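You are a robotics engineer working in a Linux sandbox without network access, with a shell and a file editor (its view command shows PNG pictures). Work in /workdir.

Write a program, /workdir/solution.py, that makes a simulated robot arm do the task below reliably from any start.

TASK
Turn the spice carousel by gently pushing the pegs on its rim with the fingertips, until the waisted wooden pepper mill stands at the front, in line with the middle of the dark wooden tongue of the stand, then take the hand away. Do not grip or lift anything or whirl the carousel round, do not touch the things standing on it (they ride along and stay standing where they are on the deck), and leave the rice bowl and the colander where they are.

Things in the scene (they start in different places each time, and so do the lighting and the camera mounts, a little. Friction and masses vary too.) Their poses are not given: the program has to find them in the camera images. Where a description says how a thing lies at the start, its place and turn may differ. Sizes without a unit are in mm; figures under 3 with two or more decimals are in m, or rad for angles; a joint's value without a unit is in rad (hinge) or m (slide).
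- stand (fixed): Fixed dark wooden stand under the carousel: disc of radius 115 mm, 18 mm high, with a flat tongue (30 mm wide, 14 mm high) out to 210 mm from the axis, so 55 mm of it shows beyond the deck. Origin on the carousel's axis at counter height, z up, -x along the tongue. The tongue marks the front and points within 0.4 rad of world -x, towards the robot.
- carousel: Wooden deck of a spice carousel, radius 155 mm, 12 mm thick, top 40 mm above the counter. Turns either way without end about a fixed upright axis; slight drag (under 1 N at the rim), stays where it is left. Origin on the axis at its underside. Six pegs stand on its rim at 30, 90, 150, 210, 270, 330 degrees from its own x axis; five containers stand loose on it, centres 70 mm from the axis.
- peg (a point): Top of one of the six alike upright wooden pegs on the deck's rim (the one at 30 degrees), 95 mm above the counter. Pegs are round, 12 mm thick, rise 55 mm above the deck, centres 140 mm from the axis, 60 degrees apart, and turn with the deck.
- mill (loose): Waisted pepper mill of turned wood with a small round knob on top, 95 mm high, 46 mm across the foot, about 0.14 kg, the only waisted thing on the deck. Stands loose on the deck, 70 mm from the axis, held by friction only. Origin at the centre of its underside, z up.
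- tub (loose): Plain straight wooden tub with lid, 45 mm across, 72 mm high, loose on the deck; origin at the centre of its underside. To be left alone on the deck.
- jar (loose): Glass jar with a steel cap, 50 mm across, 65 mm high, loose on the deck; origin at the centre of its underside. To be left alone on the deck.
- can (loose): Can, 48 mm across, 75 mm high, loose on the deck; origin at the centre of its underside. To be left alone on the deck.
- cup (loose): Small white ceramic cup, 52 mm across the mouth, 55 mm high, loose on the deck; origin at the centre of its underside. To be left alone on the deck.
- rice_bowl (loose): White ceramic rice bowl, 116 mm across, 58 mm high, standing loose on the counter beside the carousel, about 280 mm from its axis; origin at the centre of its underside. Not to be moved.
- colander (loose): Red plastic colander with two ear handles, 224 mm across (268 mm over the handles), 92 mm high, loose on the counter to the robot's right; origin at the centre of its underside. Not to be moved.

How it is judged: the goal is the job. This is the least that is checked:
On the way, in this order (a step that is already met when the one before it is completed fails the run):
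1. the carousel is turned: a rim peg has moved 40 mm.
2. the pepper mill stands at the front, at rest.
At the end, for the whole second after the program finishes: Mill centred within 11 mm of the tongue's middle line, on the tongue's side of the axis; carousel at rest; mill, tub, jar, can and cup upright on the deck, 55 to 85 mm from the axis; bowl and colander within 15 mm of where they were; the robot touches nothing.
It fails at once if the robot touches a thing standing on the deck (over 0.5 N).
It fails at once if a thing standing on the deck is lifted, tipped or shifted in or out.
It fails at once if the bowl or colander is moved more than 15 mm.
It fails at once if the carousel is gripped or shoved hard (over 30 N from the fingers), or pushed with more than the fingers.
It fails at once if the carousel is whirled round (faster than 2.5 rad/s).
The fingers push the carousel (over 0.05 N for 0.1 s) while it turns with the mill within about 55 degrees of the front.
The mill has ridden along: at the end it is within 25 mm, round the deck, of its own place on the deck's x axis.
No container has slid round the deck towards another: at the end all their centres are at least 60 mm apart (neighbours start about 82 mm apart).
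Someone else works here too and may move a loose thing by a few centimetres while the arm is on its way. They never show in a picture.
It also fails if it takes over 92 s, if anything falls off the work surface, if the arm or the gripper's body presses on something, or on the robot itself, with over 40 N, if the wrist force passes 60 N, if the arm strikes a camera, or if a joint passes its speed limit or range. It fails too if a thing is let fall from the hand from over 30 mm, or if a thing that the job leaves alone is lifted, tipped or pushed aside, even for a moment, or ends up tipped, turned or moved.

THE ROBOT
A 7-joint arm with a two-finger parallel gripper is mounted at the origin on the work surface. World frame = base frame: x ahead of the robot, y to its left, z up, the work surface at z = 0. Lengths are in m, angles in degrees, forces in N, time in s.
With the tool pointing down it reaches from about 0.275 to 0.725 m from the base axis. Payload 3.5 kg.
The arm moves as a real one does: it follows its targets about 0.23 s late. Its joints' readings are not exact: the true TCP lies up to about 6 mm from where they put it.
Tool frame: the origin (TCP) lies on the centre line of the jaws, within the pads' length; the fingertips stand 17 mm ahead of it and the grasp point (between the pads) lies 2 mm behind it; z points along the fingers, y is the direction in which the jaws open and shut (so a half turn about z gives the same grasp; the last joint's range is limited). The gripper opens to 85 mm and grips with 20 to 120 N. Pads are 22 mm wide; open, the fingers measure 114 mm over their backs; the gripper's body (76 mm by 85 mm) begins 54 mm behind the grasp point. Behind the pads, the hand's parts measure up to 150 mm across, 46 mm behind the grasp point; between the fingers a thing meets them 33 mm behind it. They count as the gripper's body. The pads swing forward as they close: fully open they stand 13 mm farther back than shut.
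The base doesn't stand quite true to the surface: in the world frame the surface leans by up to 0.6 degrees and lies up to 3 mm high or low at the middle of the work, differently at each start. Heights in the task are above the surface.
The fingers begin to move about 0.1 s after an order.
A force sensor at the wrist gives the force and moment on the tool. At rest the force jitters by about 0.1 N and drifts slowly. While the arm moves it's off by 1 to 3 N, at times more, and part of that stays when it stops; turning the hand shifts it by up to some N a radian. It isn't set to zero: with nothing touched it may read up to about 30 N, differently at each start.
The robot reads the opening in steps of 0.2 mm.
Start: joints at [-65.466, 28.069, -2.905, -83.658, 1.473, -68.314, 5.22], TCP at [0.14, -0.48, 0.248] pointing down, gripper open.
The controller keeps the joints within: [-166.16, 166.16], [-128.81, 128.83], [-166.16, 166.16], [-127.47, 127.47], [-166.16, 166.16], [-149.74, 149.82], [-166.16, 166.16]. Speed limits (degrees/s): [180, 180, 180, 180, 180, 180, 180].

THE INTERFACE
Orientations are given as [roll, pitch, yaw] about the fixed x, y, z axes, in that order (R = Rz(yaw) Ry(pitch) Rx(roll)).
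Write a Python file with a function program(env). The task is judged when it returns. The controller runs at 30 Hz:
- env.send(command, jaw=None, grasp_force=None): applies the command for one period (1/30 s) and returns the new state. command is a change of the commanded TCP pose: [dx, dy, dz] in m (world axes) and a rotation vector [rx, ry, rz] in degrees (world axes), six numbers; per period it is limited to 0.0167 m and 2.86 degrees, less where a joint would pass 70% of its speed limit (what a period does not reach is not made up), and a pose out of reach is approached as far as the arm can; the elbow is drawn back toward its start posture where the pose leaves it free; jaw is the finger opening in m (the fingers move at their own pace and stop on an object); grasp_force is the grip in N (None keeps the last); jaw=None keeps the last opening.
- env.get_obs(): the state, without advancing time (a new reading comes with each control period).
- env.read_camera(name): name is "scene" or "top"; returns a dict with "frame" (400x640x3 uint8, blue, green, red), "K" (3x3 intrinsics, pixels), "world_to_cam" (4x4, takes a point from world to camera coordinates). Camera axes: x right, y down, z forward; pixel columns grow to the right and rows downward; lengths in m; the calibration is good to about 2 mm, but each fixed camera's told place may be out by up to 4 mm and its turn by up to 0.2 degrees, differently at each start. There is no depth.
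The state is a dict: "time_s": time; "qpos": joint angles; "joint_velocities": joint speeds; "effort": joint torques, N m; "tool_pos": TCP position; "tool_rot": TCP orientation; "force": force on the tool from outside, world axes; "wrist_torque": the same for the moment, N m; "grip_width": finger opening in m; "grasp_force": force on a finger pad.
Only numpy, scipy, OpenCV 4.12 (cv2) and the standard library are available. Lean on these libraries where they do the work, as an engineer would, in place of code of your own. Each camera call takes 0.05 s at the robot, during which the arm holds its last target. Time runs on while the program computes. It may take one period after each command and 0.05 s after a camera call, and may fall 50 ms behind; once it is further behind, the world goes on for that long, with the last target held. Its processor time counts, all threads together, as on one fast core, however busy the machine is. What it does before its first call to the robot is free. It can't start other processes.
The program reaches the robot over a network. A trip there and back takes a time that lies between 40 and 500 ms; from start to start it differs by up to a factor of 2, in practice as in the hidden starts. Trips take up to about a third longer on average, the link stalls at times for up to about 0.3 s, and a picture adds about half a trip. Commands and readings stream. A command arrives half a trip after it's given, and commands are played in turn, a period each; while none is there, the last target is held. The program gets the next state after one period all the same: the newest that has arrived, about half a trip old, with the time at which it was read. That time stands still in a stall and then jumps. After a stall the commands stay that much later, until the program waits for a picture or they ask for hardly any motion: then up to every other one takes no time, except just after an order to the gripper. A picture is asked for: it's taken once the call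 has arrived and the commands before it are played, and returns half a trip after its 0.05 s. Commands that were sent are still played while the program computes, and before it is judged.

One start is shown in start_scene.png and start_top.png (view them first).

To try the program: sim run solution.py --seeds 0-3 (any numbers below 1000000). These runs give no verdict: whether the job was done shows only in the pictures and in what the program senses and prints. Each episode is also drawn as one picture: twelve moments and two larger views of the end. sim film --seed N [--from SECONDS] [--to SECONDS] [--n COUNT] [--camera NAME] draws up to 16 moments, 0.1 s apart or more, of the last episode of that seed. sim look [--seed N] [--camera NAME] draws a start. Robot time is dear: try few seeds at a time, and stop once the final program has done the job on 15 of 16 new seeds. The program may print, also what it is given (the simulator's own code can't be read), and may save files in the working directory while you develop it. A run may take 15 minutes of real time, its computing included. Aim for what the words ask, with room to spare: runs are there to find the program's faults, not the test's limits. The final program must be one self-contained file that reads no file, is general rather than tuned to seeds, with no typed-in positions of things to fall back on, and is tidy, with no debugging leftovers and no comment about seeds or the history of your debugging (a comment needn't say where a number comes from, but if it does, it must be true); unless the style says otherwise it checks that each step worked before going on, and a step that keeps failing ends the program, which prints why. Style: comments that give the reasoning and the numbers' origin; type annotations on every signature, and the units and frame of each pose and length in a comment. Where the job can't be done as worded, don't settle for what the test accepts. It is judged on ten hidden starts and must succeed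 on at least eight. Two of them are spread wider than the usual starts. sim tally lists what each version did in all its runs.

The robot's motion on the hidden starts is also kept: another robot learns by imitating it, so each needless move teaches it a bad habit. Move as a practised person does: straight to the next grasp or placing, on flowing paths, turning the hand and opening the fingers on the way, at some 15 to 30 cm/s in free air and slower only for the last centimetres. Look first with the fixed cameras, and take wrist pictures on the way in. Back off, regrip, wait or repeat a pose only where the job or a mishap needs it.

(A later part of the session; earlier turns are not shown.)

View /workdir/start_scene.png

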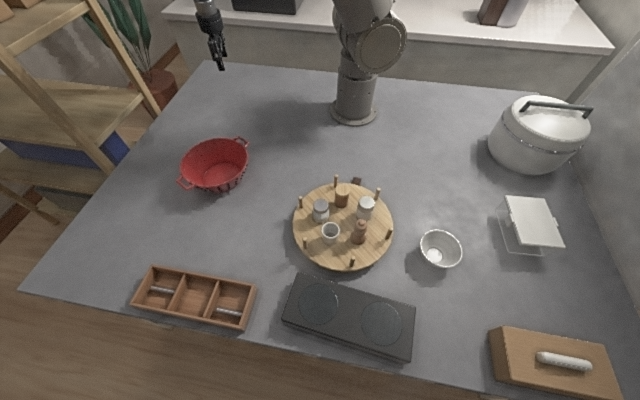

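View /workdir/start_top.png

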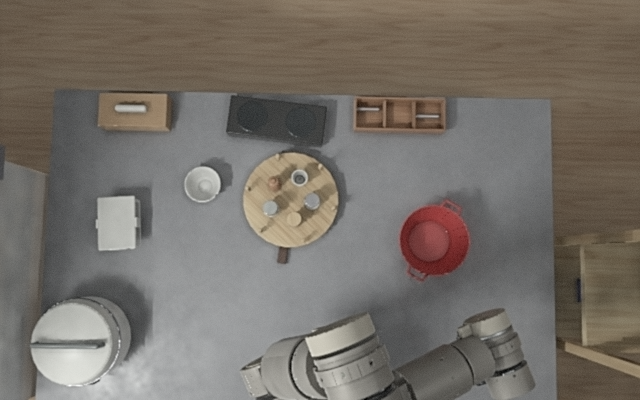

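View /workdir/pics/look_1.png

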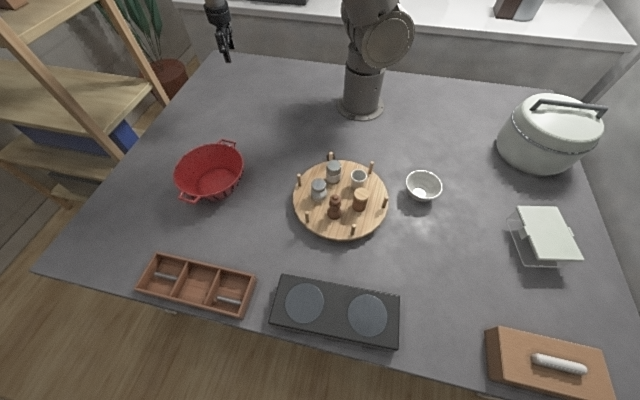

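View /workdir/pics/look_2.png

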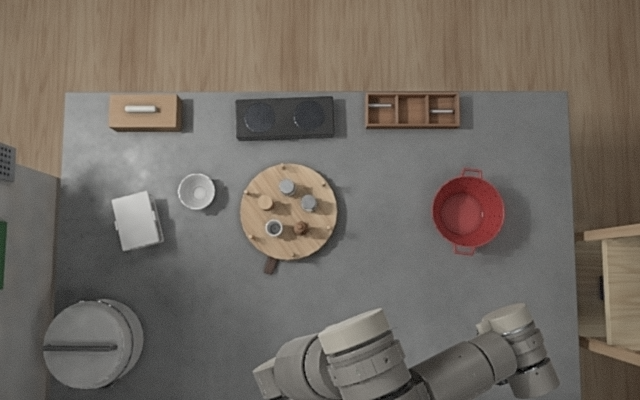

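```bash
cd /workdir; mkdir -p data; cat > cap.py <<'E'
import numpy as np, os, time
def program(env):
    o=env.get_obs(); d={}
    for c in ("scene","top"):
        r=env.read_camera(c)
        for k in r: d[c+"_"+k]=np.asarray(r[k])
        print(c, env.get_obs()["time_s"])
    n=len(os.listdir("/workdir/data"))
    np.savez("/workdir/data/s_%d.npz"%int(time.time()*1000),**d)
    print({k:np.round(v,3) for k,v in o.items()})
E
time sim run cap.py --seeds 0-3; ls data pics
```

```text
seed 0: ran (2.6 s)
  peaks (forces smoothed over 0.04 s; joint_speed as a share of its limit): {'wrist_N': 0.06, 'joint_speed': 0.0}
  printed:
    scene 0.4333
    top 1.0833
    {'time_s': np.float64(0.0), 'qpos': array([-65.463,  28.072,  -2.804, -84.031,   1.53 , -68.313,   5.22 ]), 'joint_velocities': array([-0.061, -0.082, -0.066,  0.   ,  0.098,  0.259,  0.03 ]), 'effort': array([-2.4300e-01, -7.4708e+01, -7.4200e+00,  2.2956e+01, -1.9850e+00,
           -1.0800e-01,  6.0000e-03]), 'tool_pos': array([ 0.14 , -0.477,  0.246]), 'tool_rot': array([-179.936,    0.388,  -73.732]), 'force': array([  9.268,  18.111, -30.355]), 'wrist_torque': array([ 0.598, -0.031,  0.162]), 'grasp_force': np.float64(0.0), 'grip_width': np.float64(0.085)}
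seed 1: ran (2.57 s)
  peaks (forces smoothed over 0.04 s; joint_speed as a share of its limit): {'wrist_N': 0.06, 'joint_speed': 0.0}
  printed:
    scene 0.4583
    top 1.0
    {'time_s': np.float64(0.0), 'qpos': array([-65.47 ,  28.072,  -2.809, -83.663,   1.53 , -68.313,   5.22 ]), 'joint_velocities': array([-0.044, -0.031,  0.221,  0.151,  0.112,  0.134,  0.066]), 'effort': array([ 4.3900e-01, -7.4909e+01, -7.0910e+00,  2.7189e+01, -1.9520e+00,
           -1.7000e-02,  6.0000e-03]), 'tool_pos': array([ 0.141, -0.48 ,  0.248]), 'tool_rot': array([-1.79902e+02,  2.30000e-02, -7.37340e+01]), 'force': array([  2.779, -17.054,  -7.822]), 'wrist_torque': array([ 0.045, -0.026,  0.05 ]), 'grasp_force': np.float64(0.0), 'grip_width': np.float64(0.085)}
seed 2: ran (2.17 s)
  peaks (forces smoothed over 0.04 s; joint_speed as a share of its limit): {'wrist_N': 0.06, 'joint_speed': 0.0}
  printed:
    scene 0.3167
    top 0.7333
    {'time_s': np.float64(0.0), 'qpos': array([-65.461,  28.072,  -2.804, -83.663,   1.531, -68.313,   5.22 ]), 'joint_velocities': array([ 0.204,  0.041,  0.156, -0.107,  0.111,  0.082,  0.014]), 'effort': array([-4.0300e-01, -7.4742e+01, -7.4860e+00,  2.7215e+01, -1.9960e+00,
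           -8.0000e-03, -1.0000e-03]), 'tool_pos': array([ 0.141, -0.48 ,  0.248]), 'tool_rot': array([-1.79899e+02,  2.30000e-02, -7.37210e+01]), 'force': array([ -0.69 ,  -6.673, -25.994]), 'wrist_torque': array([ 0.133, -0.39 ,  0.095]), 'grasp_force': np.float64(0.0), 'grip_width': np.float64(0.085)}
seed 3: ran (2.63 s)
  peaks (forces smoothed over 0.04 s; joint_speed as a share of its limit): {'wrist_N': 0.06, 'joint_speed': 0.0}
  printed:
    scene 0.4833
    top 1.0917
    {'time_s': np.float64(0.0), 'qpos': array([-65.459,  28.072,  -2.799, -84.03 ,   1.531, -68.312,   5.22 ]), 'joint_velocities': array([ 0.122,  0.06 ,  0.036, -0.072,  0.005, -0.053,  0.023]), 'effort': array([-6.0900e-01, -7.5160e+01, -7.7510e+00,  2.2871e+01, -2.0060e+00,
           -1.2400e-01,  8.0000e-03]), 'tool_pos': array([ 0.14 , -0.477,  0.246]), 'tool_rot': array([-179.932,    0.387,  -73.723]), 'force': array([ 8.484, -0.157,  0.551]), 'wrist_torque': array([-0.01 , -0.114,  0.061]), 'grasp_force': np.float64(0.0), 'grip_width': np.float64(0.085)}
4 run
data:
s_1799212985189.npz
s_1799212985220.npz
s_1799212985807.npz
s_1799212986063.npz

pics:
look_1.png
look_2.png

real	0m4.808s
user	0m0.027s
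sys	0m0.012s
```

```bash
cd /workdir; sed -i '/print({k/d' cap.py; sim run cap.py --seeds 4-15 | grep -E "seed|top" | paste - - ; cat > view.py <<'E'
import numpy as np, cv2, glob
np.set_printoptions(precision=3,suppress=True,linewidth=150)
fs=sorted(glob.glob('data/s_*.npz'))
def proj(K,T,p):
    q=(T[:3,:3]@p+T[:3,3]); q=K@q; return q[:2]/q[2]
for c in ('scene','top'):
    t=[]
    for f in fs:
        d=np.load(f);K=d[c+'_K'];T=d[c+'_world_to_cam']
        print(c,K[0,0],K[0,2],K[1,2],-T[:3,:3].T@T[:3,3])
        u,v=proj(K,T,np.array([.5,0.0,.04])).astype(int)
        t.append(cv2.resize(d[c+'_frame'][v-90:v+90,u-110:u+110],None,fx=2.2,fy=2.2,interpolation=cv2.INTER_CUBIC))
    cv2.imwrite('m_%s.png'%c,np.vstack([np.hstack(t[i:i+4]) for i in range(0,16,4)]))
E
python3 view.py
```

View /workdir/m_scene.png

View /workdir/m_top.png

```text
seed 4: ran (2.68 s)	    top 1.1833
seed 5: ran (2.38 s)	    top 0.9417
seed 6: ran (2.45 s)	    top 0.95
seed 7: ran (2.58 s)	    top 1.1
seed 8: ran (2.25 s)	    top 0.8333
seed 9: ran (2.16 s)	    top 0.725
seed 10: ran (2.82 s)	    top 1.275
seed 11: ran (2.82 s)	    top 1.2083
seed 12: ran (2.46 s)	    top 0.9667
seed 13: ran (2.88 s)	    top 1.25
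seed 14: ran (2.77 s)	    top 1.2583
seed 15: ran (2.33 s)	    top 0.9
scene 269.19781260880774 318.6955125353629 200.77796055662358 [0.998 0.061 0.756]
scene 269.19781260880774 318.6955125353629 200.77796055662358 [1.015 0.063 0.757]
scene 269.19781260880774 318.6955125353629 200.77796055662358 [1.026 0.038 0.762]
scene 269.19781260880774 318.6955125353629 200.77796055662358 [1.008 0.064 0.758]
scene 269.19781260880774 318.6955125353629 200.77796055662358 [1.037 0.055 0.756]
scene 269.19781260880774 318.6955125353629 200.77796055662358 [0.998 0.041 0.74 ]
scene 269.19781260880774 318.6955125353629 200.77796055662358 [1.033 0.067 0.763]
scene 269.19781260880774 318.6955125353629 200.77796055662358 [1.043 0.059 0.749]
scene 269.19781260880774 318.6955125353629 200.77796055662358 [1.003 0.064 0.759]
scene 269.19781260880774 318.6955125353629 200.77796055662358 [1.027 0.08  0.752]
scene 269.19781260880774 318.6955125353629 200.77796055662358 [1.042 0.051 0.736]
scene 269.19781260880774 318.6955125353629 200.77796055662358 [1.005 0.059 0.767]
scene 269.19781260880774 318.6955125353629 200.77796055662358 [1.034 0.074 0.744]
scene 269.19781260880774 318.6955125353629 200.77796055662358 [1.004 0.071 0.735]
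scene 269.19781260880774 318.6955125353629 200.77796055662358 [1.007 0.047 0.73 ]
scene 269.19781260880774 318.6955125353629 200.77796055662358 [0.997 0.082 0.775]
top 548.5817480655306 318.4195541535166 209.5805259865785 [ 0.369 -0.065  1.779]
top 548.5817480655306 318.4195541535166 209.5805259865785 [ 0.391 -0.024  1.783]
top 548.5817480655306 318.4195541535166 209.5805259865785 [ 0.375 -0.055  1.801]
top 548.5817480655306 318.4195541535166 209.5805259865785 [ 0.383 -0.061  1.81 ]
top 548.5817480655306 318.4195541535166 209.5805259865785 [ 0.379 -0.061  1.812]
top 548.5817480655306 318.4195541535166 209.5805259865785 [ 0.353 -0.059  1.79 ]
top 548.5817480655306 318.4195541535166 209.5805259865785 [ 0.384 -0.044  1.782]
top 548.5817480655306 318.4195541535166 209.5805259865785 [ 0.403 -0.05   1.81 ]
top 548.5817480655306 318.4195541535166 209.5805259865785 [ 0.401 -0.045  1.798]
top 548.5817480655306 318.4195541535166 209.5805259865785 [ 0.381 -0.028  1.815]
top 548.5817480655306 318.4195541535166 209.5805259865785 [ 0.384 -0.057  1.805]
top 548.5817480655306 318.4195541535166 209.5805259865785 [ 0.381 -0.038  1.812]
top 548.5817480655306 318.4195541535166 209.5805259865785 [ 0.373 -0.023  1.787]
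top 548.5817480655306 318.4195541535166 209.5805259865785 [ 0.41 -0.04  1.81]
top 548.5817480655306 318.4195541535166 209.5805259865785 [ 0.4   -0.07   1.804]
top 548.5817480655306 318.4195541535166 209.5805259865785 [ 0.396 -0.025  1.789]
```

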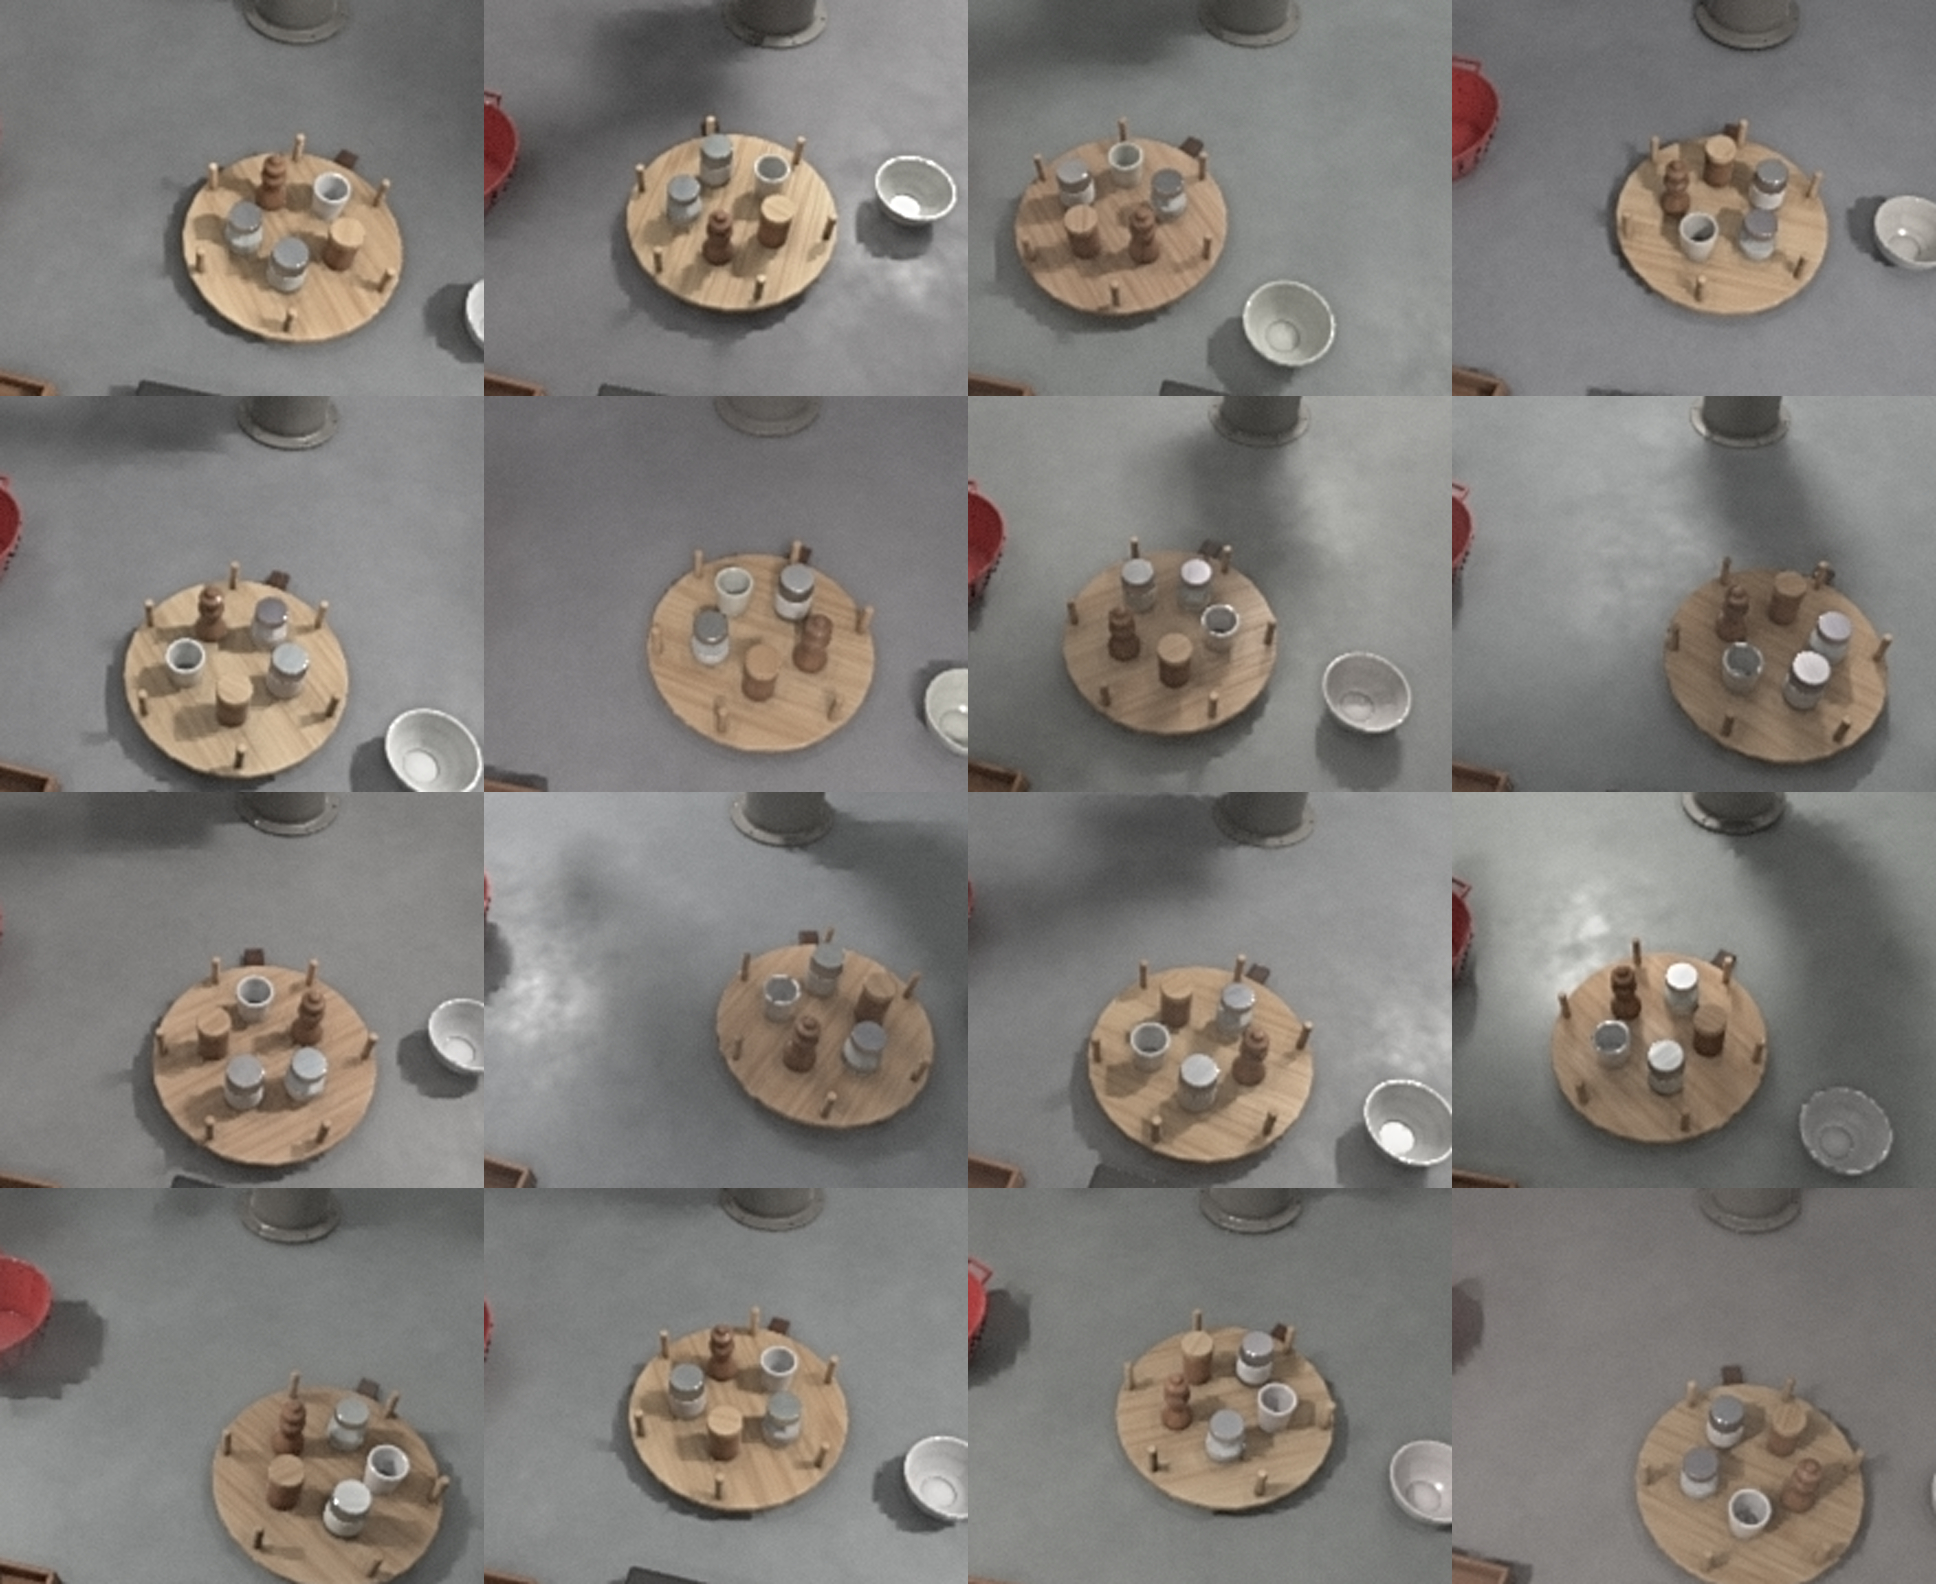

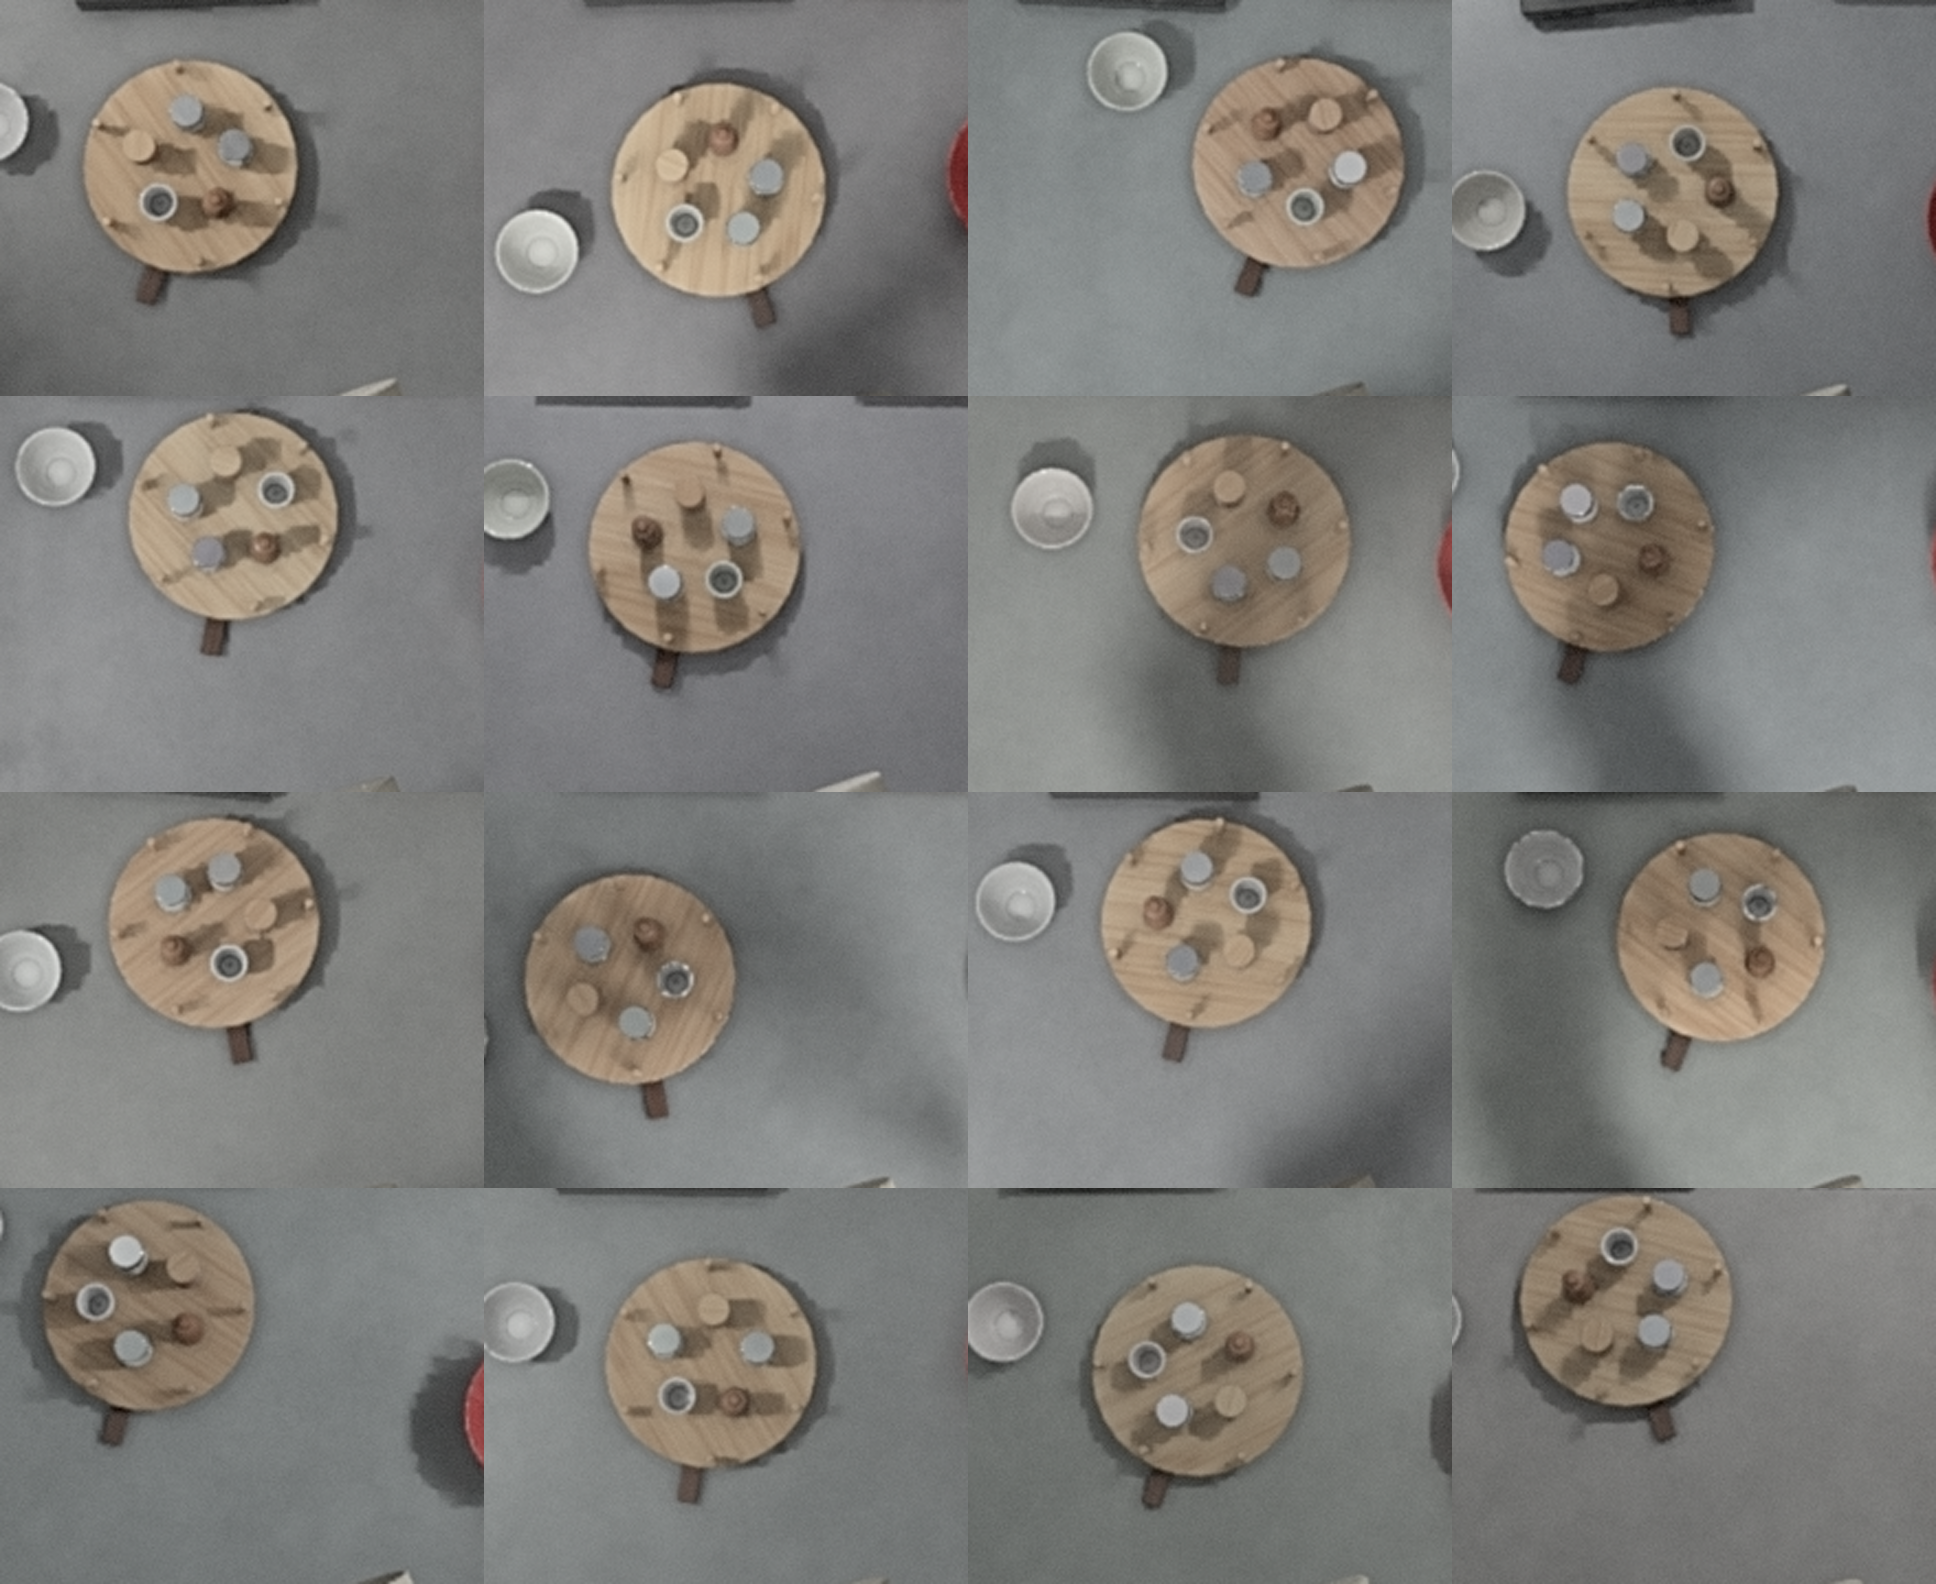

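```bash
cd /workdir; cat > feat.py <<'E'
import numpy as np, cv2, glob
fs=sorted(glob.glob('data/s_*.npz'))
def proj(K,T,p):
    q=(T[:3,:3]@p+T[:3,3]); q=K@q; return q[:2]/q[2]
rows=[]
for i in (2,5,7,9,15):
    d=np.load(fs[i]); row=[]
    for c in ('scene','top'):
        K=d[c+'_K'];T=d[c+'_world_to_cam']
        u,v=proj(K,T,np.array([.53,0.05,.04])).astype(int)
        im=cv2.GaussianBlur(d[c+'_frame'].astype(np.float32),(0,0),0.6)[v-80:v+80,u-90:u+90]
        B,G,R=cv2.split(im+4)
        for f in ((R-B)*3+40, np.log(R/B)*250+40, np.log(R/G)*450+20):
            row.append(cv2.resize(np.clip(f,0,255).astype(np.uint8),None,fx=1.8,fy=1.8,interpolation=cv2.INTER_CUBIC))
    rows.append(np.hstack(row))
cv2.imwrite('z.png',np.vstack(rows))
E
python3 feat.py
```

View /workdir/z.png

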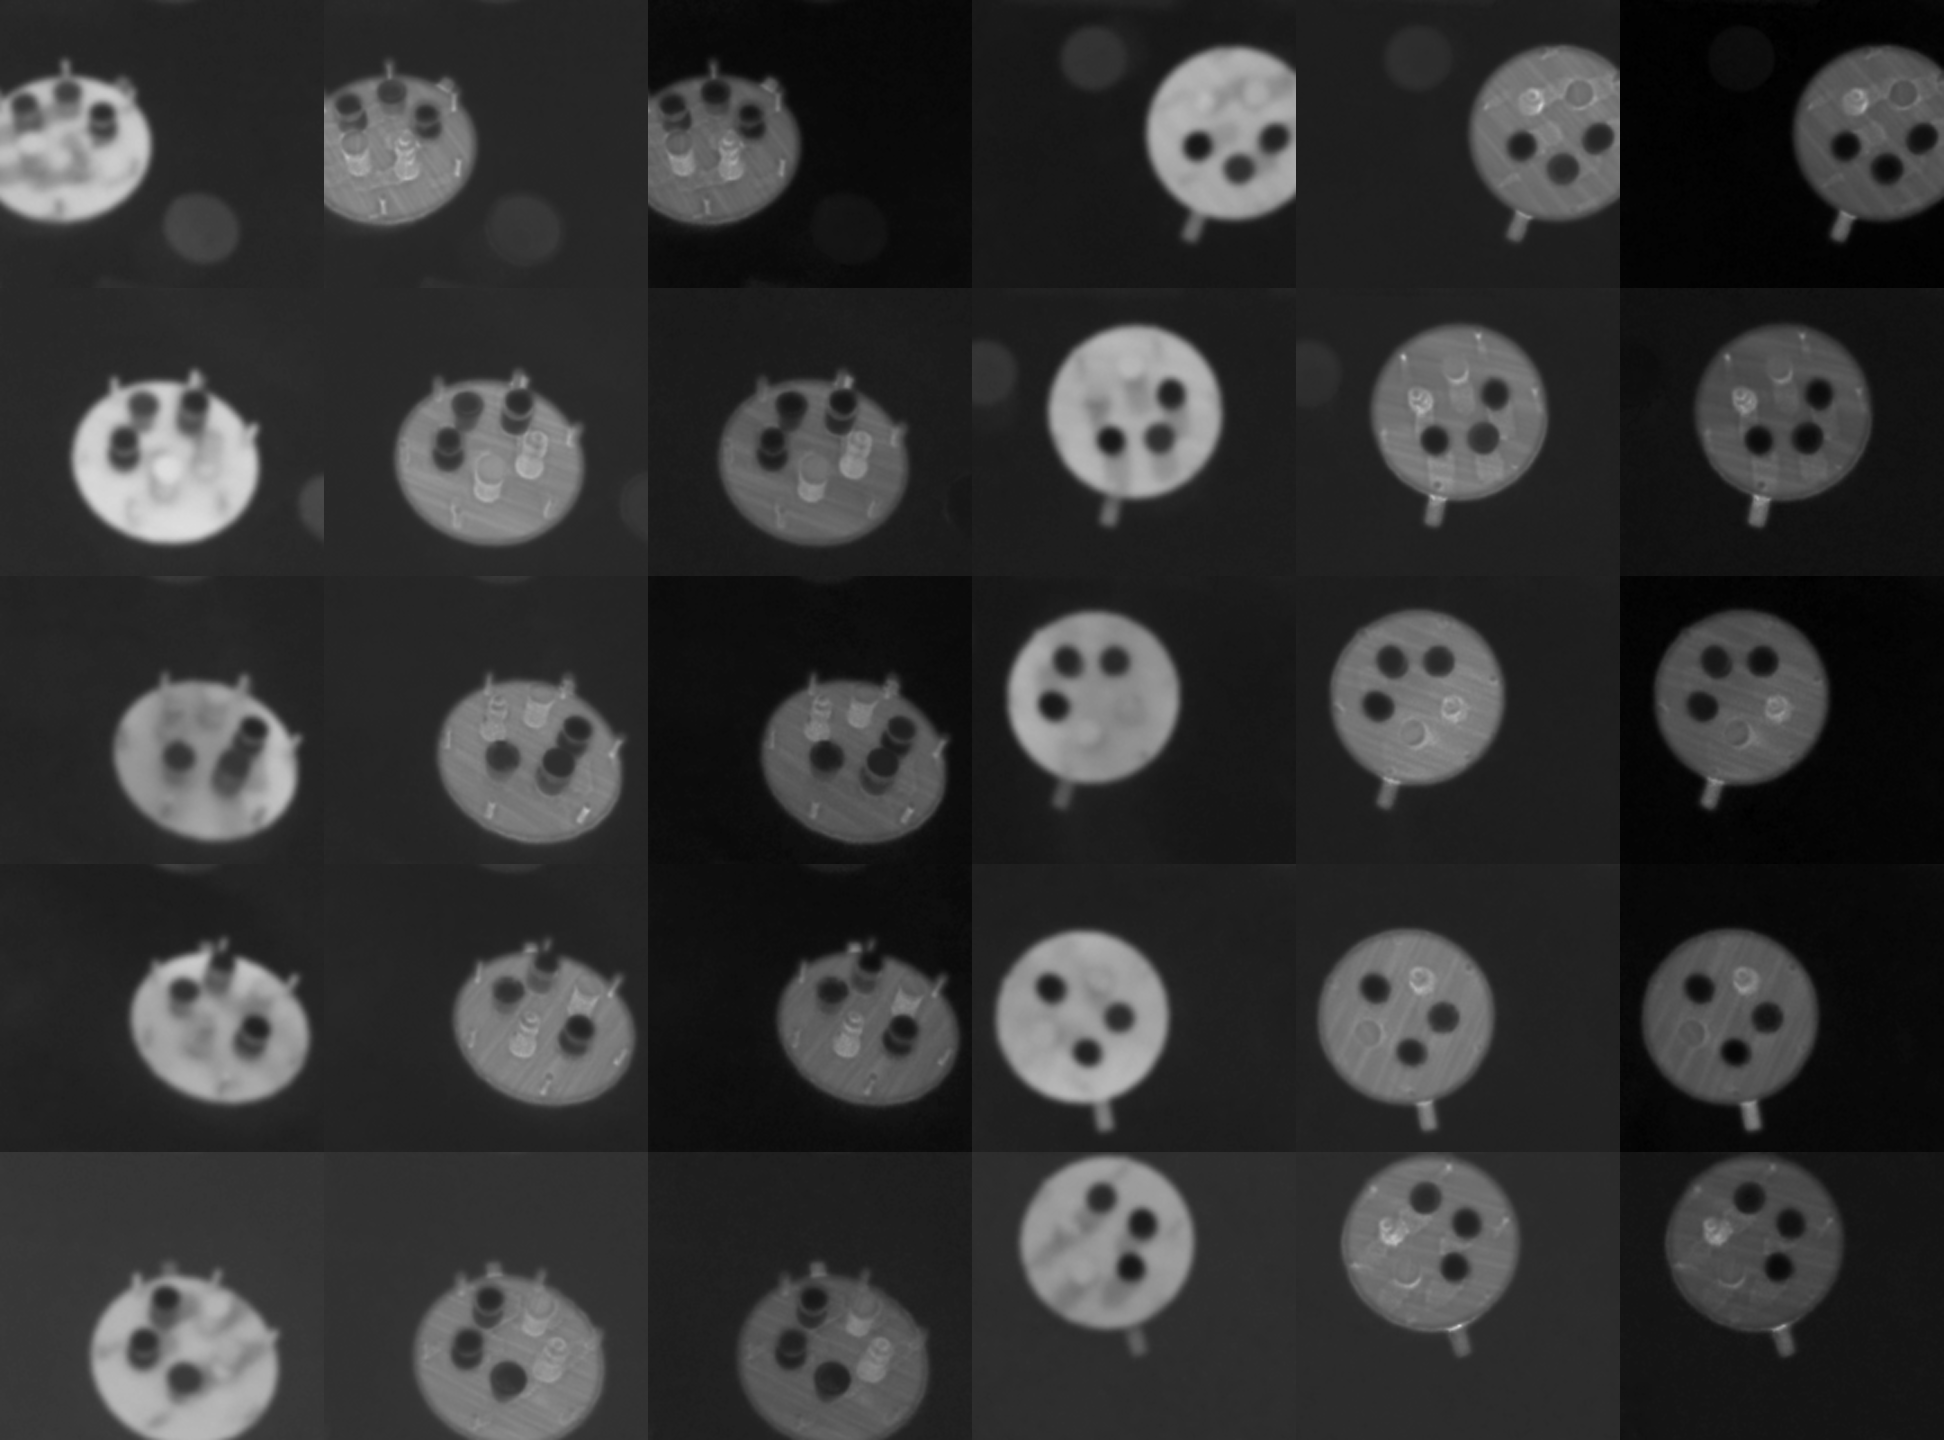

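```bash
cd /workdir; cat > vis.py <<'E'
from __future__ import annotations
import cv2
import numpy as np
from scipy.ndimage import map_coordinates
from scipy.optimize import least_squares
Array=np.ndarray
DECK_R, DECK_Z = .155, .040
PEG_RING, PEG_R, PEG_TOP = .140, .006, .095
SLOT_RING=.070
TONGUE_Z,TONGUE_END,TONGUE_HALF=.014,.210,.015
MILL_PROFILE=np.array([(0,.023),(.012,.022),(.038,.014),(.058,.018),(.074,.018),(.083,.008),(.092,.006)])
TUB_PROFILE=np.array([(0,.0225),(.072,.0225)])
class Stop(Exception): pass
def wrap(a): return (a+np.pi)%(2*np.pi)-np.pi
def unit(a): return np.stack([np.cos(a),np.sin(a)],-1)

class View:
    def __init__(s,shot):
        T=np.asarray(shot['world_to_cam']); s.P=np.asarray(shot['K'])@T[:3]
        s.eye=-T[:3,:3].T@T[:3,3]
        b,g,r=cv2.split(cv2.GaussianBlur(shot['frame'].astype(np.float32),(0,0),.6)+4)
        s.warmth=r-b; s.redness=np.log(r/g); s.light=np.log(g)
    def pixels(s,xy,z):
        q=xy@s.P[:,:2].T+np.asarray(z)[...,None]*s.P[:,2]+s.P[:,3]
        return q[...,:2]/q[...,2:]
    def sample(s,im,xy,z):
        uv=s.pixels(xy,z)
        return map_coordinates(im,[uv[...,1],uv[...,0]],order=1,mode='nearest')

def find_deck(v):
    cell=.005
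    grid=np.stack(np.meshgrid(np.arange(.05,1.,cell),np.arange(-.6,.6,cell),indexing='ij'),-1)
    w=v.sample(v.warmth,grid,DECK_Z)
    wood=((w-np.median(w)>20)&(v.sample(v.redness,grid,DECK_Z)<.6)).astype(np.float32)
    k=np.arange(-38,39)*cell; r=np.hypot(*np.meshgrid(k,k))
    ins=(r>.11)&(r<DECK_R-.005); out=(r>DECK_R+.008)&(r<.19)
    sc=cv2.filter2D(wood,-1,(ins/ins.sum()-out/out.sum()).astype(np.float32))
    i=np.unravel_index(sc.argmax(),sc.shape); c=grid[i]
    d=unit(np.radians(np.arange(0,360,2.)))
    for it in range(2):
        radii=DECK_R+np.arange(-.018,.0181,.0005)
        prof=v.sample(v.warmth,c+d[:,None]*radii[:,None],DECK_Z)
        drop=prof[:,:-8]-prof[:,8:]
        wgt=np.maximum(drop-.6*drop.max(1,keepdims=True),0)+1e-9
        edge=(wgt*radii[4:-4]).sum(1)/wgt.sum(1)
        pts=c+d*edge[:,None]
        # side facing
        facing=((v.eye[:2]-pts)*d).sum(1)/(v.eye[2]-DECK_Z)
        side=np.maximum(facing,0)*.012
        ok=drop.max(1)>.4*np.median(drop.max(1))
        f=least_squares(lambda p:(np.hypot(*(pts-p[:2]).T)-p[2]-p[3]*side)[ok].tolist()+[.01*(p[3]-.5)],[*c,DECK_R,.5],loss='cauchy',f_scale=.001)
        c=f.x[:2]
    return c,f.x[2:],sc.max(),np.median(abs(f.fun))

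def peak(x,sc):
    i=int(sc.argmax())
    return x[i],sc[i]

def find_tongue(v,c):
    a=np.pi+np.radians(np.arange(-45,45,.25))
    along=np.linspace(.170,.205,8); across=np.arange(-.030,.0301,.002)
    xy=c+unit(a)[:,None,None]*along[:,None,None]+unit(a+np.pi/2)[:,None,None]*across[:,None]
    t=np.clip((TONGUE_HALF-abs(across))/.008,-.5,.5); t-=t.mean(); t/=np.abs(t).sum()/2
    sc=v.sample(v.redness,xy,TONGUE_Z).mean(1)@t
    return peak(a,sc)

def find_pegs(v,c):
    ph=np.radians(np.arange(0,360,.5))
    foot=c+PEG_RING*unit(ph)
    ray=foot-v.eye[:2]; lat=unit(np.arctan2(ray[:,1],ray[:,0])+np.pi/2)
    z=np.linspace(DECK_Z+.005,PEG_TOP-.003,10)
    def line(off): return v.sample(v.redness,np.broadcast_to((foot+off*lat)[:,None],(len(ph),len(z),2)),z)
    sc=((line(-.002)+line(.002)-line(-.011)-line(.011))/2).mean(1)
    sc=np.clip(sc,-.02,.08).reshape(6,-1).mean(0)
    return peak(ph,sc),sc

def outline_scores(v,c,angles,profile,ring=SLOT_RING):
    cell=.002; n=110
    k=np.arange(-n,n+1)*cell
    grid=c+np.stack(np.meshgrid(k,k),-1)
    red=v.sample(v.redness,grid,DECK_Z)
    base=np.median(red[np.hypot(*np.meshgrid(k,k))<.14])
    red=np.clip(red/base-1,0,.8).astype(np.float32)
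    h=np.linspace(0,profile[-1,0],20); r=np.interp(h,*profile.T)
    g=(v.eye[2]-DECK_Z)/(v.eye[2]-DECK_Z-h)
    out=[]
    for a in angles:
        ctr=v.eye[:2]+(c+ring*unit(a)-v.eye[:2])*g[:,None]
        px=np.rint(((ctr-c)/cell+n)*16).astype(int)
        m=np.zeros(red.shape,np.uint8); o=m.copy()
        for p,rr in zip(px.tolist(),r*g):
            cv2.circle(m,p,round(rr/cell*16),255,-1,cv2.LINE_8,4)
            cv2.circle(o,p,round((rr+.008)/cell*16),255,-1,cv2.LINE_8,4)
        out.append(cv2.mean(red,m)[0]-cv2.mean(red,o-m)[0])
    return np.array(out)
E
cat > t1.py <<'E'
from vis import *
import glob,time
np.set_printoptions(precision=1,suppress=True,linewidth=150)
tiles=[]
for f in sorted(glob.glob('data/s_*.npz')):
    d=np.load(f); t0=time.process_time()
    V=[View({k:d[c+'_'+k] for k in('frame','K','world_to_cam')}) for c in('scene','top')]
    D=[find_deck(v) for v in V]
    tg=find_tongue(V[1],D[1][0])
    (ph,ps),sc=find_pegs(V[0],D[0][0])
    ps2=sc[abs(wrap(6*(np.radians(np.arange(120)*.5)-ph)))>6*.12].max()
    A=np.radians(np.arange(0,360,1.))
    S=[outline_scores(v,x[0],A,MILL_PROFILE) for v,x in zip(V,D)]
    s=''
    for x in S:
        i=x.argmax(); j=np.where(abs(wrap(A-A[i]))>.6,x,-1).argmax()
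        s+=' | %3d %.2f 2nd %3d %.2f dpeg %5.1f'%(i,x[i],j,x[j],np.degrees(wrap(6*(A[i]-ph-np.pi/6))/6))
    print(D[1][0]*1e3,(D[0][0]-D[1][0])*1e3,'R',D[0][1]*[1e3,1],D[1][1]*[1e3,1],'%.2f %.2f tg %.1f %.2f peg %.3f %.3f'%(D[0][2],D[1][2],np.degrees(tg[0]),tg[1],ps,ps2),s,'%.2f'%(time.process_time()-t0))
E
python3 t1.py; python3 -c "
import cv2,numpy as np,glob
fs=sorted(glob.glob('data/s_*.npz'))
from vis import *
t=[]
for i,a in ((0,0),(4,0),(6,0),(13,0),(14,0),(1,0)):
    d=np.load(fs[i]);v=View({k:d['scene_'+k] for k in('frame','K','world_to_cam')});c=find_deck(v)[0]
    A=np.radians(np.arange(360.));w=View({k:d['top_'+k] for k in('frame','K','world_to_cam')});a=A[outline_scores(w,find_deck(w)[0],A,MILL_PROFILE).argmax()]
    p=c+.07*unit(a);u=v.pixels(p,.085).astype(int)
    im=cv2.resize(d['scene_frame'][u[1]-22:u[1]+22,u[0]-13:u[0]+13],None,fx=12,fy=12,interpolation=cv2.INTER_CUBIC)
    ray=p-v.eye[:2]; lat=unit(np.arctan2(ray[1],ray[0])+np.pi/2)
    for h,r in MILL_PROFILE:
        for s in(-1,1):
            q=(v.pixels(p+s*r*lat,.04+h)-u+[13.5,22.5])*12; cv2.circle(im,q.astype(int).tolist(),2,(0,255,0),-1)
    t.append(im)
cv2.imwrite('z.png',np.hstack(t))"
```

View /workdir/z.png

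```text
[549.4  79.8] [-4.4  0.7] R [154.4   0.4] [154.9   0.5] 0.94 1.00 tg 161.5 0.13 peg 0.053 0.013  | 217 0.51 2nd  63 0.26 dpeg   0.0 | 219 0.41 2nd 184 0.12 dpeg   2.0 0.17
[514.9  14.5] [ 6.4 -5.2] R [153.7   0.6] [154.4   0.5] 0.90 1.00 tg 200.8 0.10 peg 0.054 0.008  | 355 0.56 2nd  63 0.28 dpeg  -0.5 | 355 0.47 2nd  30 0.09 dpeg  -0.5 0.16
[ 557.2 -125.4] [-0.3 -1.2] R [155.    0.4] [154.8   0.5] 0.90 0.98 tg 158.0 0.16 peg 0.057 0.009  |  43 0.33 2nd 330 0.16 dpeg   1.0 |  41 0.41 2nd 305 0.08 dpeg  -1.0 0.16
[513.4  36.3] [5. 5.] R [153.    0.4] [154.5   0.5] 0.94 0.99 tg 184.0 0.14 peg 0.030 0.010  | 268 0.43 2nd 201 0.23 dpeg   0.0 | 269 0.44 2nd 158 0.12 dpeg   1.0 0.17
[621.4  14.4] [ 2.  -0.5] R [154.3   0.1] [154.4   0.5] 0.95 0.98 tg 170.5 0.14 peg 0.068 0.012  | 222 0.53 2nd   5 0.27 dpeg  -1.5 | 224 0.52 2nd   7 0.02 dpeg   0.5 0.17
[570.2  52.7] [-2.4  3.1] R [154.2   0.7] [154.6   0.5] 0.90 0.99 tg 167.8 0.16 peg 0.026 0.022  |  79 0.35 2nd   6 0.19 dpeg   5.5 |  79 0.48 2nd   5 0.15 dpeg   5.5 0.17
[581.7 -45.6] [-3.1 -0.8] R [154.8   0.6] [154.5   0.5] 0.88 1.00 tg 174.2 0.10 peg 0.053 0.011  | 306 0.47 2nd  18 0.23 dpeg  -1.0 | 307 0.45 2nd 198 0.02 dpeg   0.0 0.17
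[578.3 126.8] [-4.6  0.1] R [155.    0.7] [154.3   0.5] 0.97 1.00 tg 161.0 0.15 peg 0.056 0.008  | 249 0.26 2nd 176 0.19 dpeg  -0.5 | 249 0.33 2nd 201 0.08 dpeg  -0.5 0.17
[602.2  46.1] [-4.6 -0.5] R [153.8   0.5] [154.2   0.5] 0.96 0.99 tg 193.0 0.16 peg 0.067 0.017  | 131 0.39 2nd 284 0.23 dpeg   1.0 | 129 0.39 2nd 245 0.06 dpeg  -1.0 0.17
[515.9 145.2] [7.7 0.8] R [153.3   0.5] [154.5   0.5] 0.93 0.98 tg 193.0 0.18 peg 0.043 0.014  | 338 0.29 2nd 123 0.13 dpeg   0.5 | 337 0.33 2nd 233 0.06 dpeg  -0.5 0.17
[602.3   6.5] [ 5.3 -0.9] R [154.2   0.4] [154.4   0.5] 0.95 1.00 tg 164.0 0.11 peg 0.067 0.011  |  80 0.36 2nd 224 0.20 dpeg   0.5 |  79 0.48 2nd 338 0.02 dpeg  -0.5 0.17
[582.  -35.1] [ 7.8 -3.3] R [152.9   0.5] [154.    0.5] 0.96 0.99 tg 158.2 0.14 peg 0.070 0.010  | 233 0.57 2nd  92 0.30 dpeg  -2.0 | 236 0.44 2nd 116 0.04 dpeg   1.0 0.17
[619.6 141.1] [ 4.4 -6.2] R [153.4   0. ] [154.4   0.5] 0.95 1.00 tg 165.2 0.14 peg 0.054 0.012  | 235 0.47 2nd 314 0.26 dpeg  -2.5 | 237 0.53 2nd 292 0.09 dpeg  -0.5 0.17
[540.6  24.9] [-8.  -4.5] R [154.    0.5] [154.6   0.5] 0.94 0.99 tg 169.0 0.13 peg 0.061 0.015  | 210 0.49 2nd 351 0.22 dpeg   0.0 | 211 0.37 2nd 337 0.05 dpeg   1.0 0.17
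[528.   21.3] [4.2 1.6] R [152.6   0.5] [154.3   0.5] 0.92 1.00 tg 159.2 0.13 peg 0.038 0.010  | 294 0.47 2nd 220 0.23 dpeg  -2.0 | 296 0.51 2nd 200 0.05 dpeg   0.0 0.18
[628.9 102.5] [-0.1 -0.4] R [153.8   0.3] [154.3   0.5] 0.96 1.00 tg 196.5 0.11 peg 0.019 0.011  |  79 0.32 2nd 150 0.19 dpeg   2.5 |  78 0.49 2nd 155 0.08 dpeg   1.5 0.17
```

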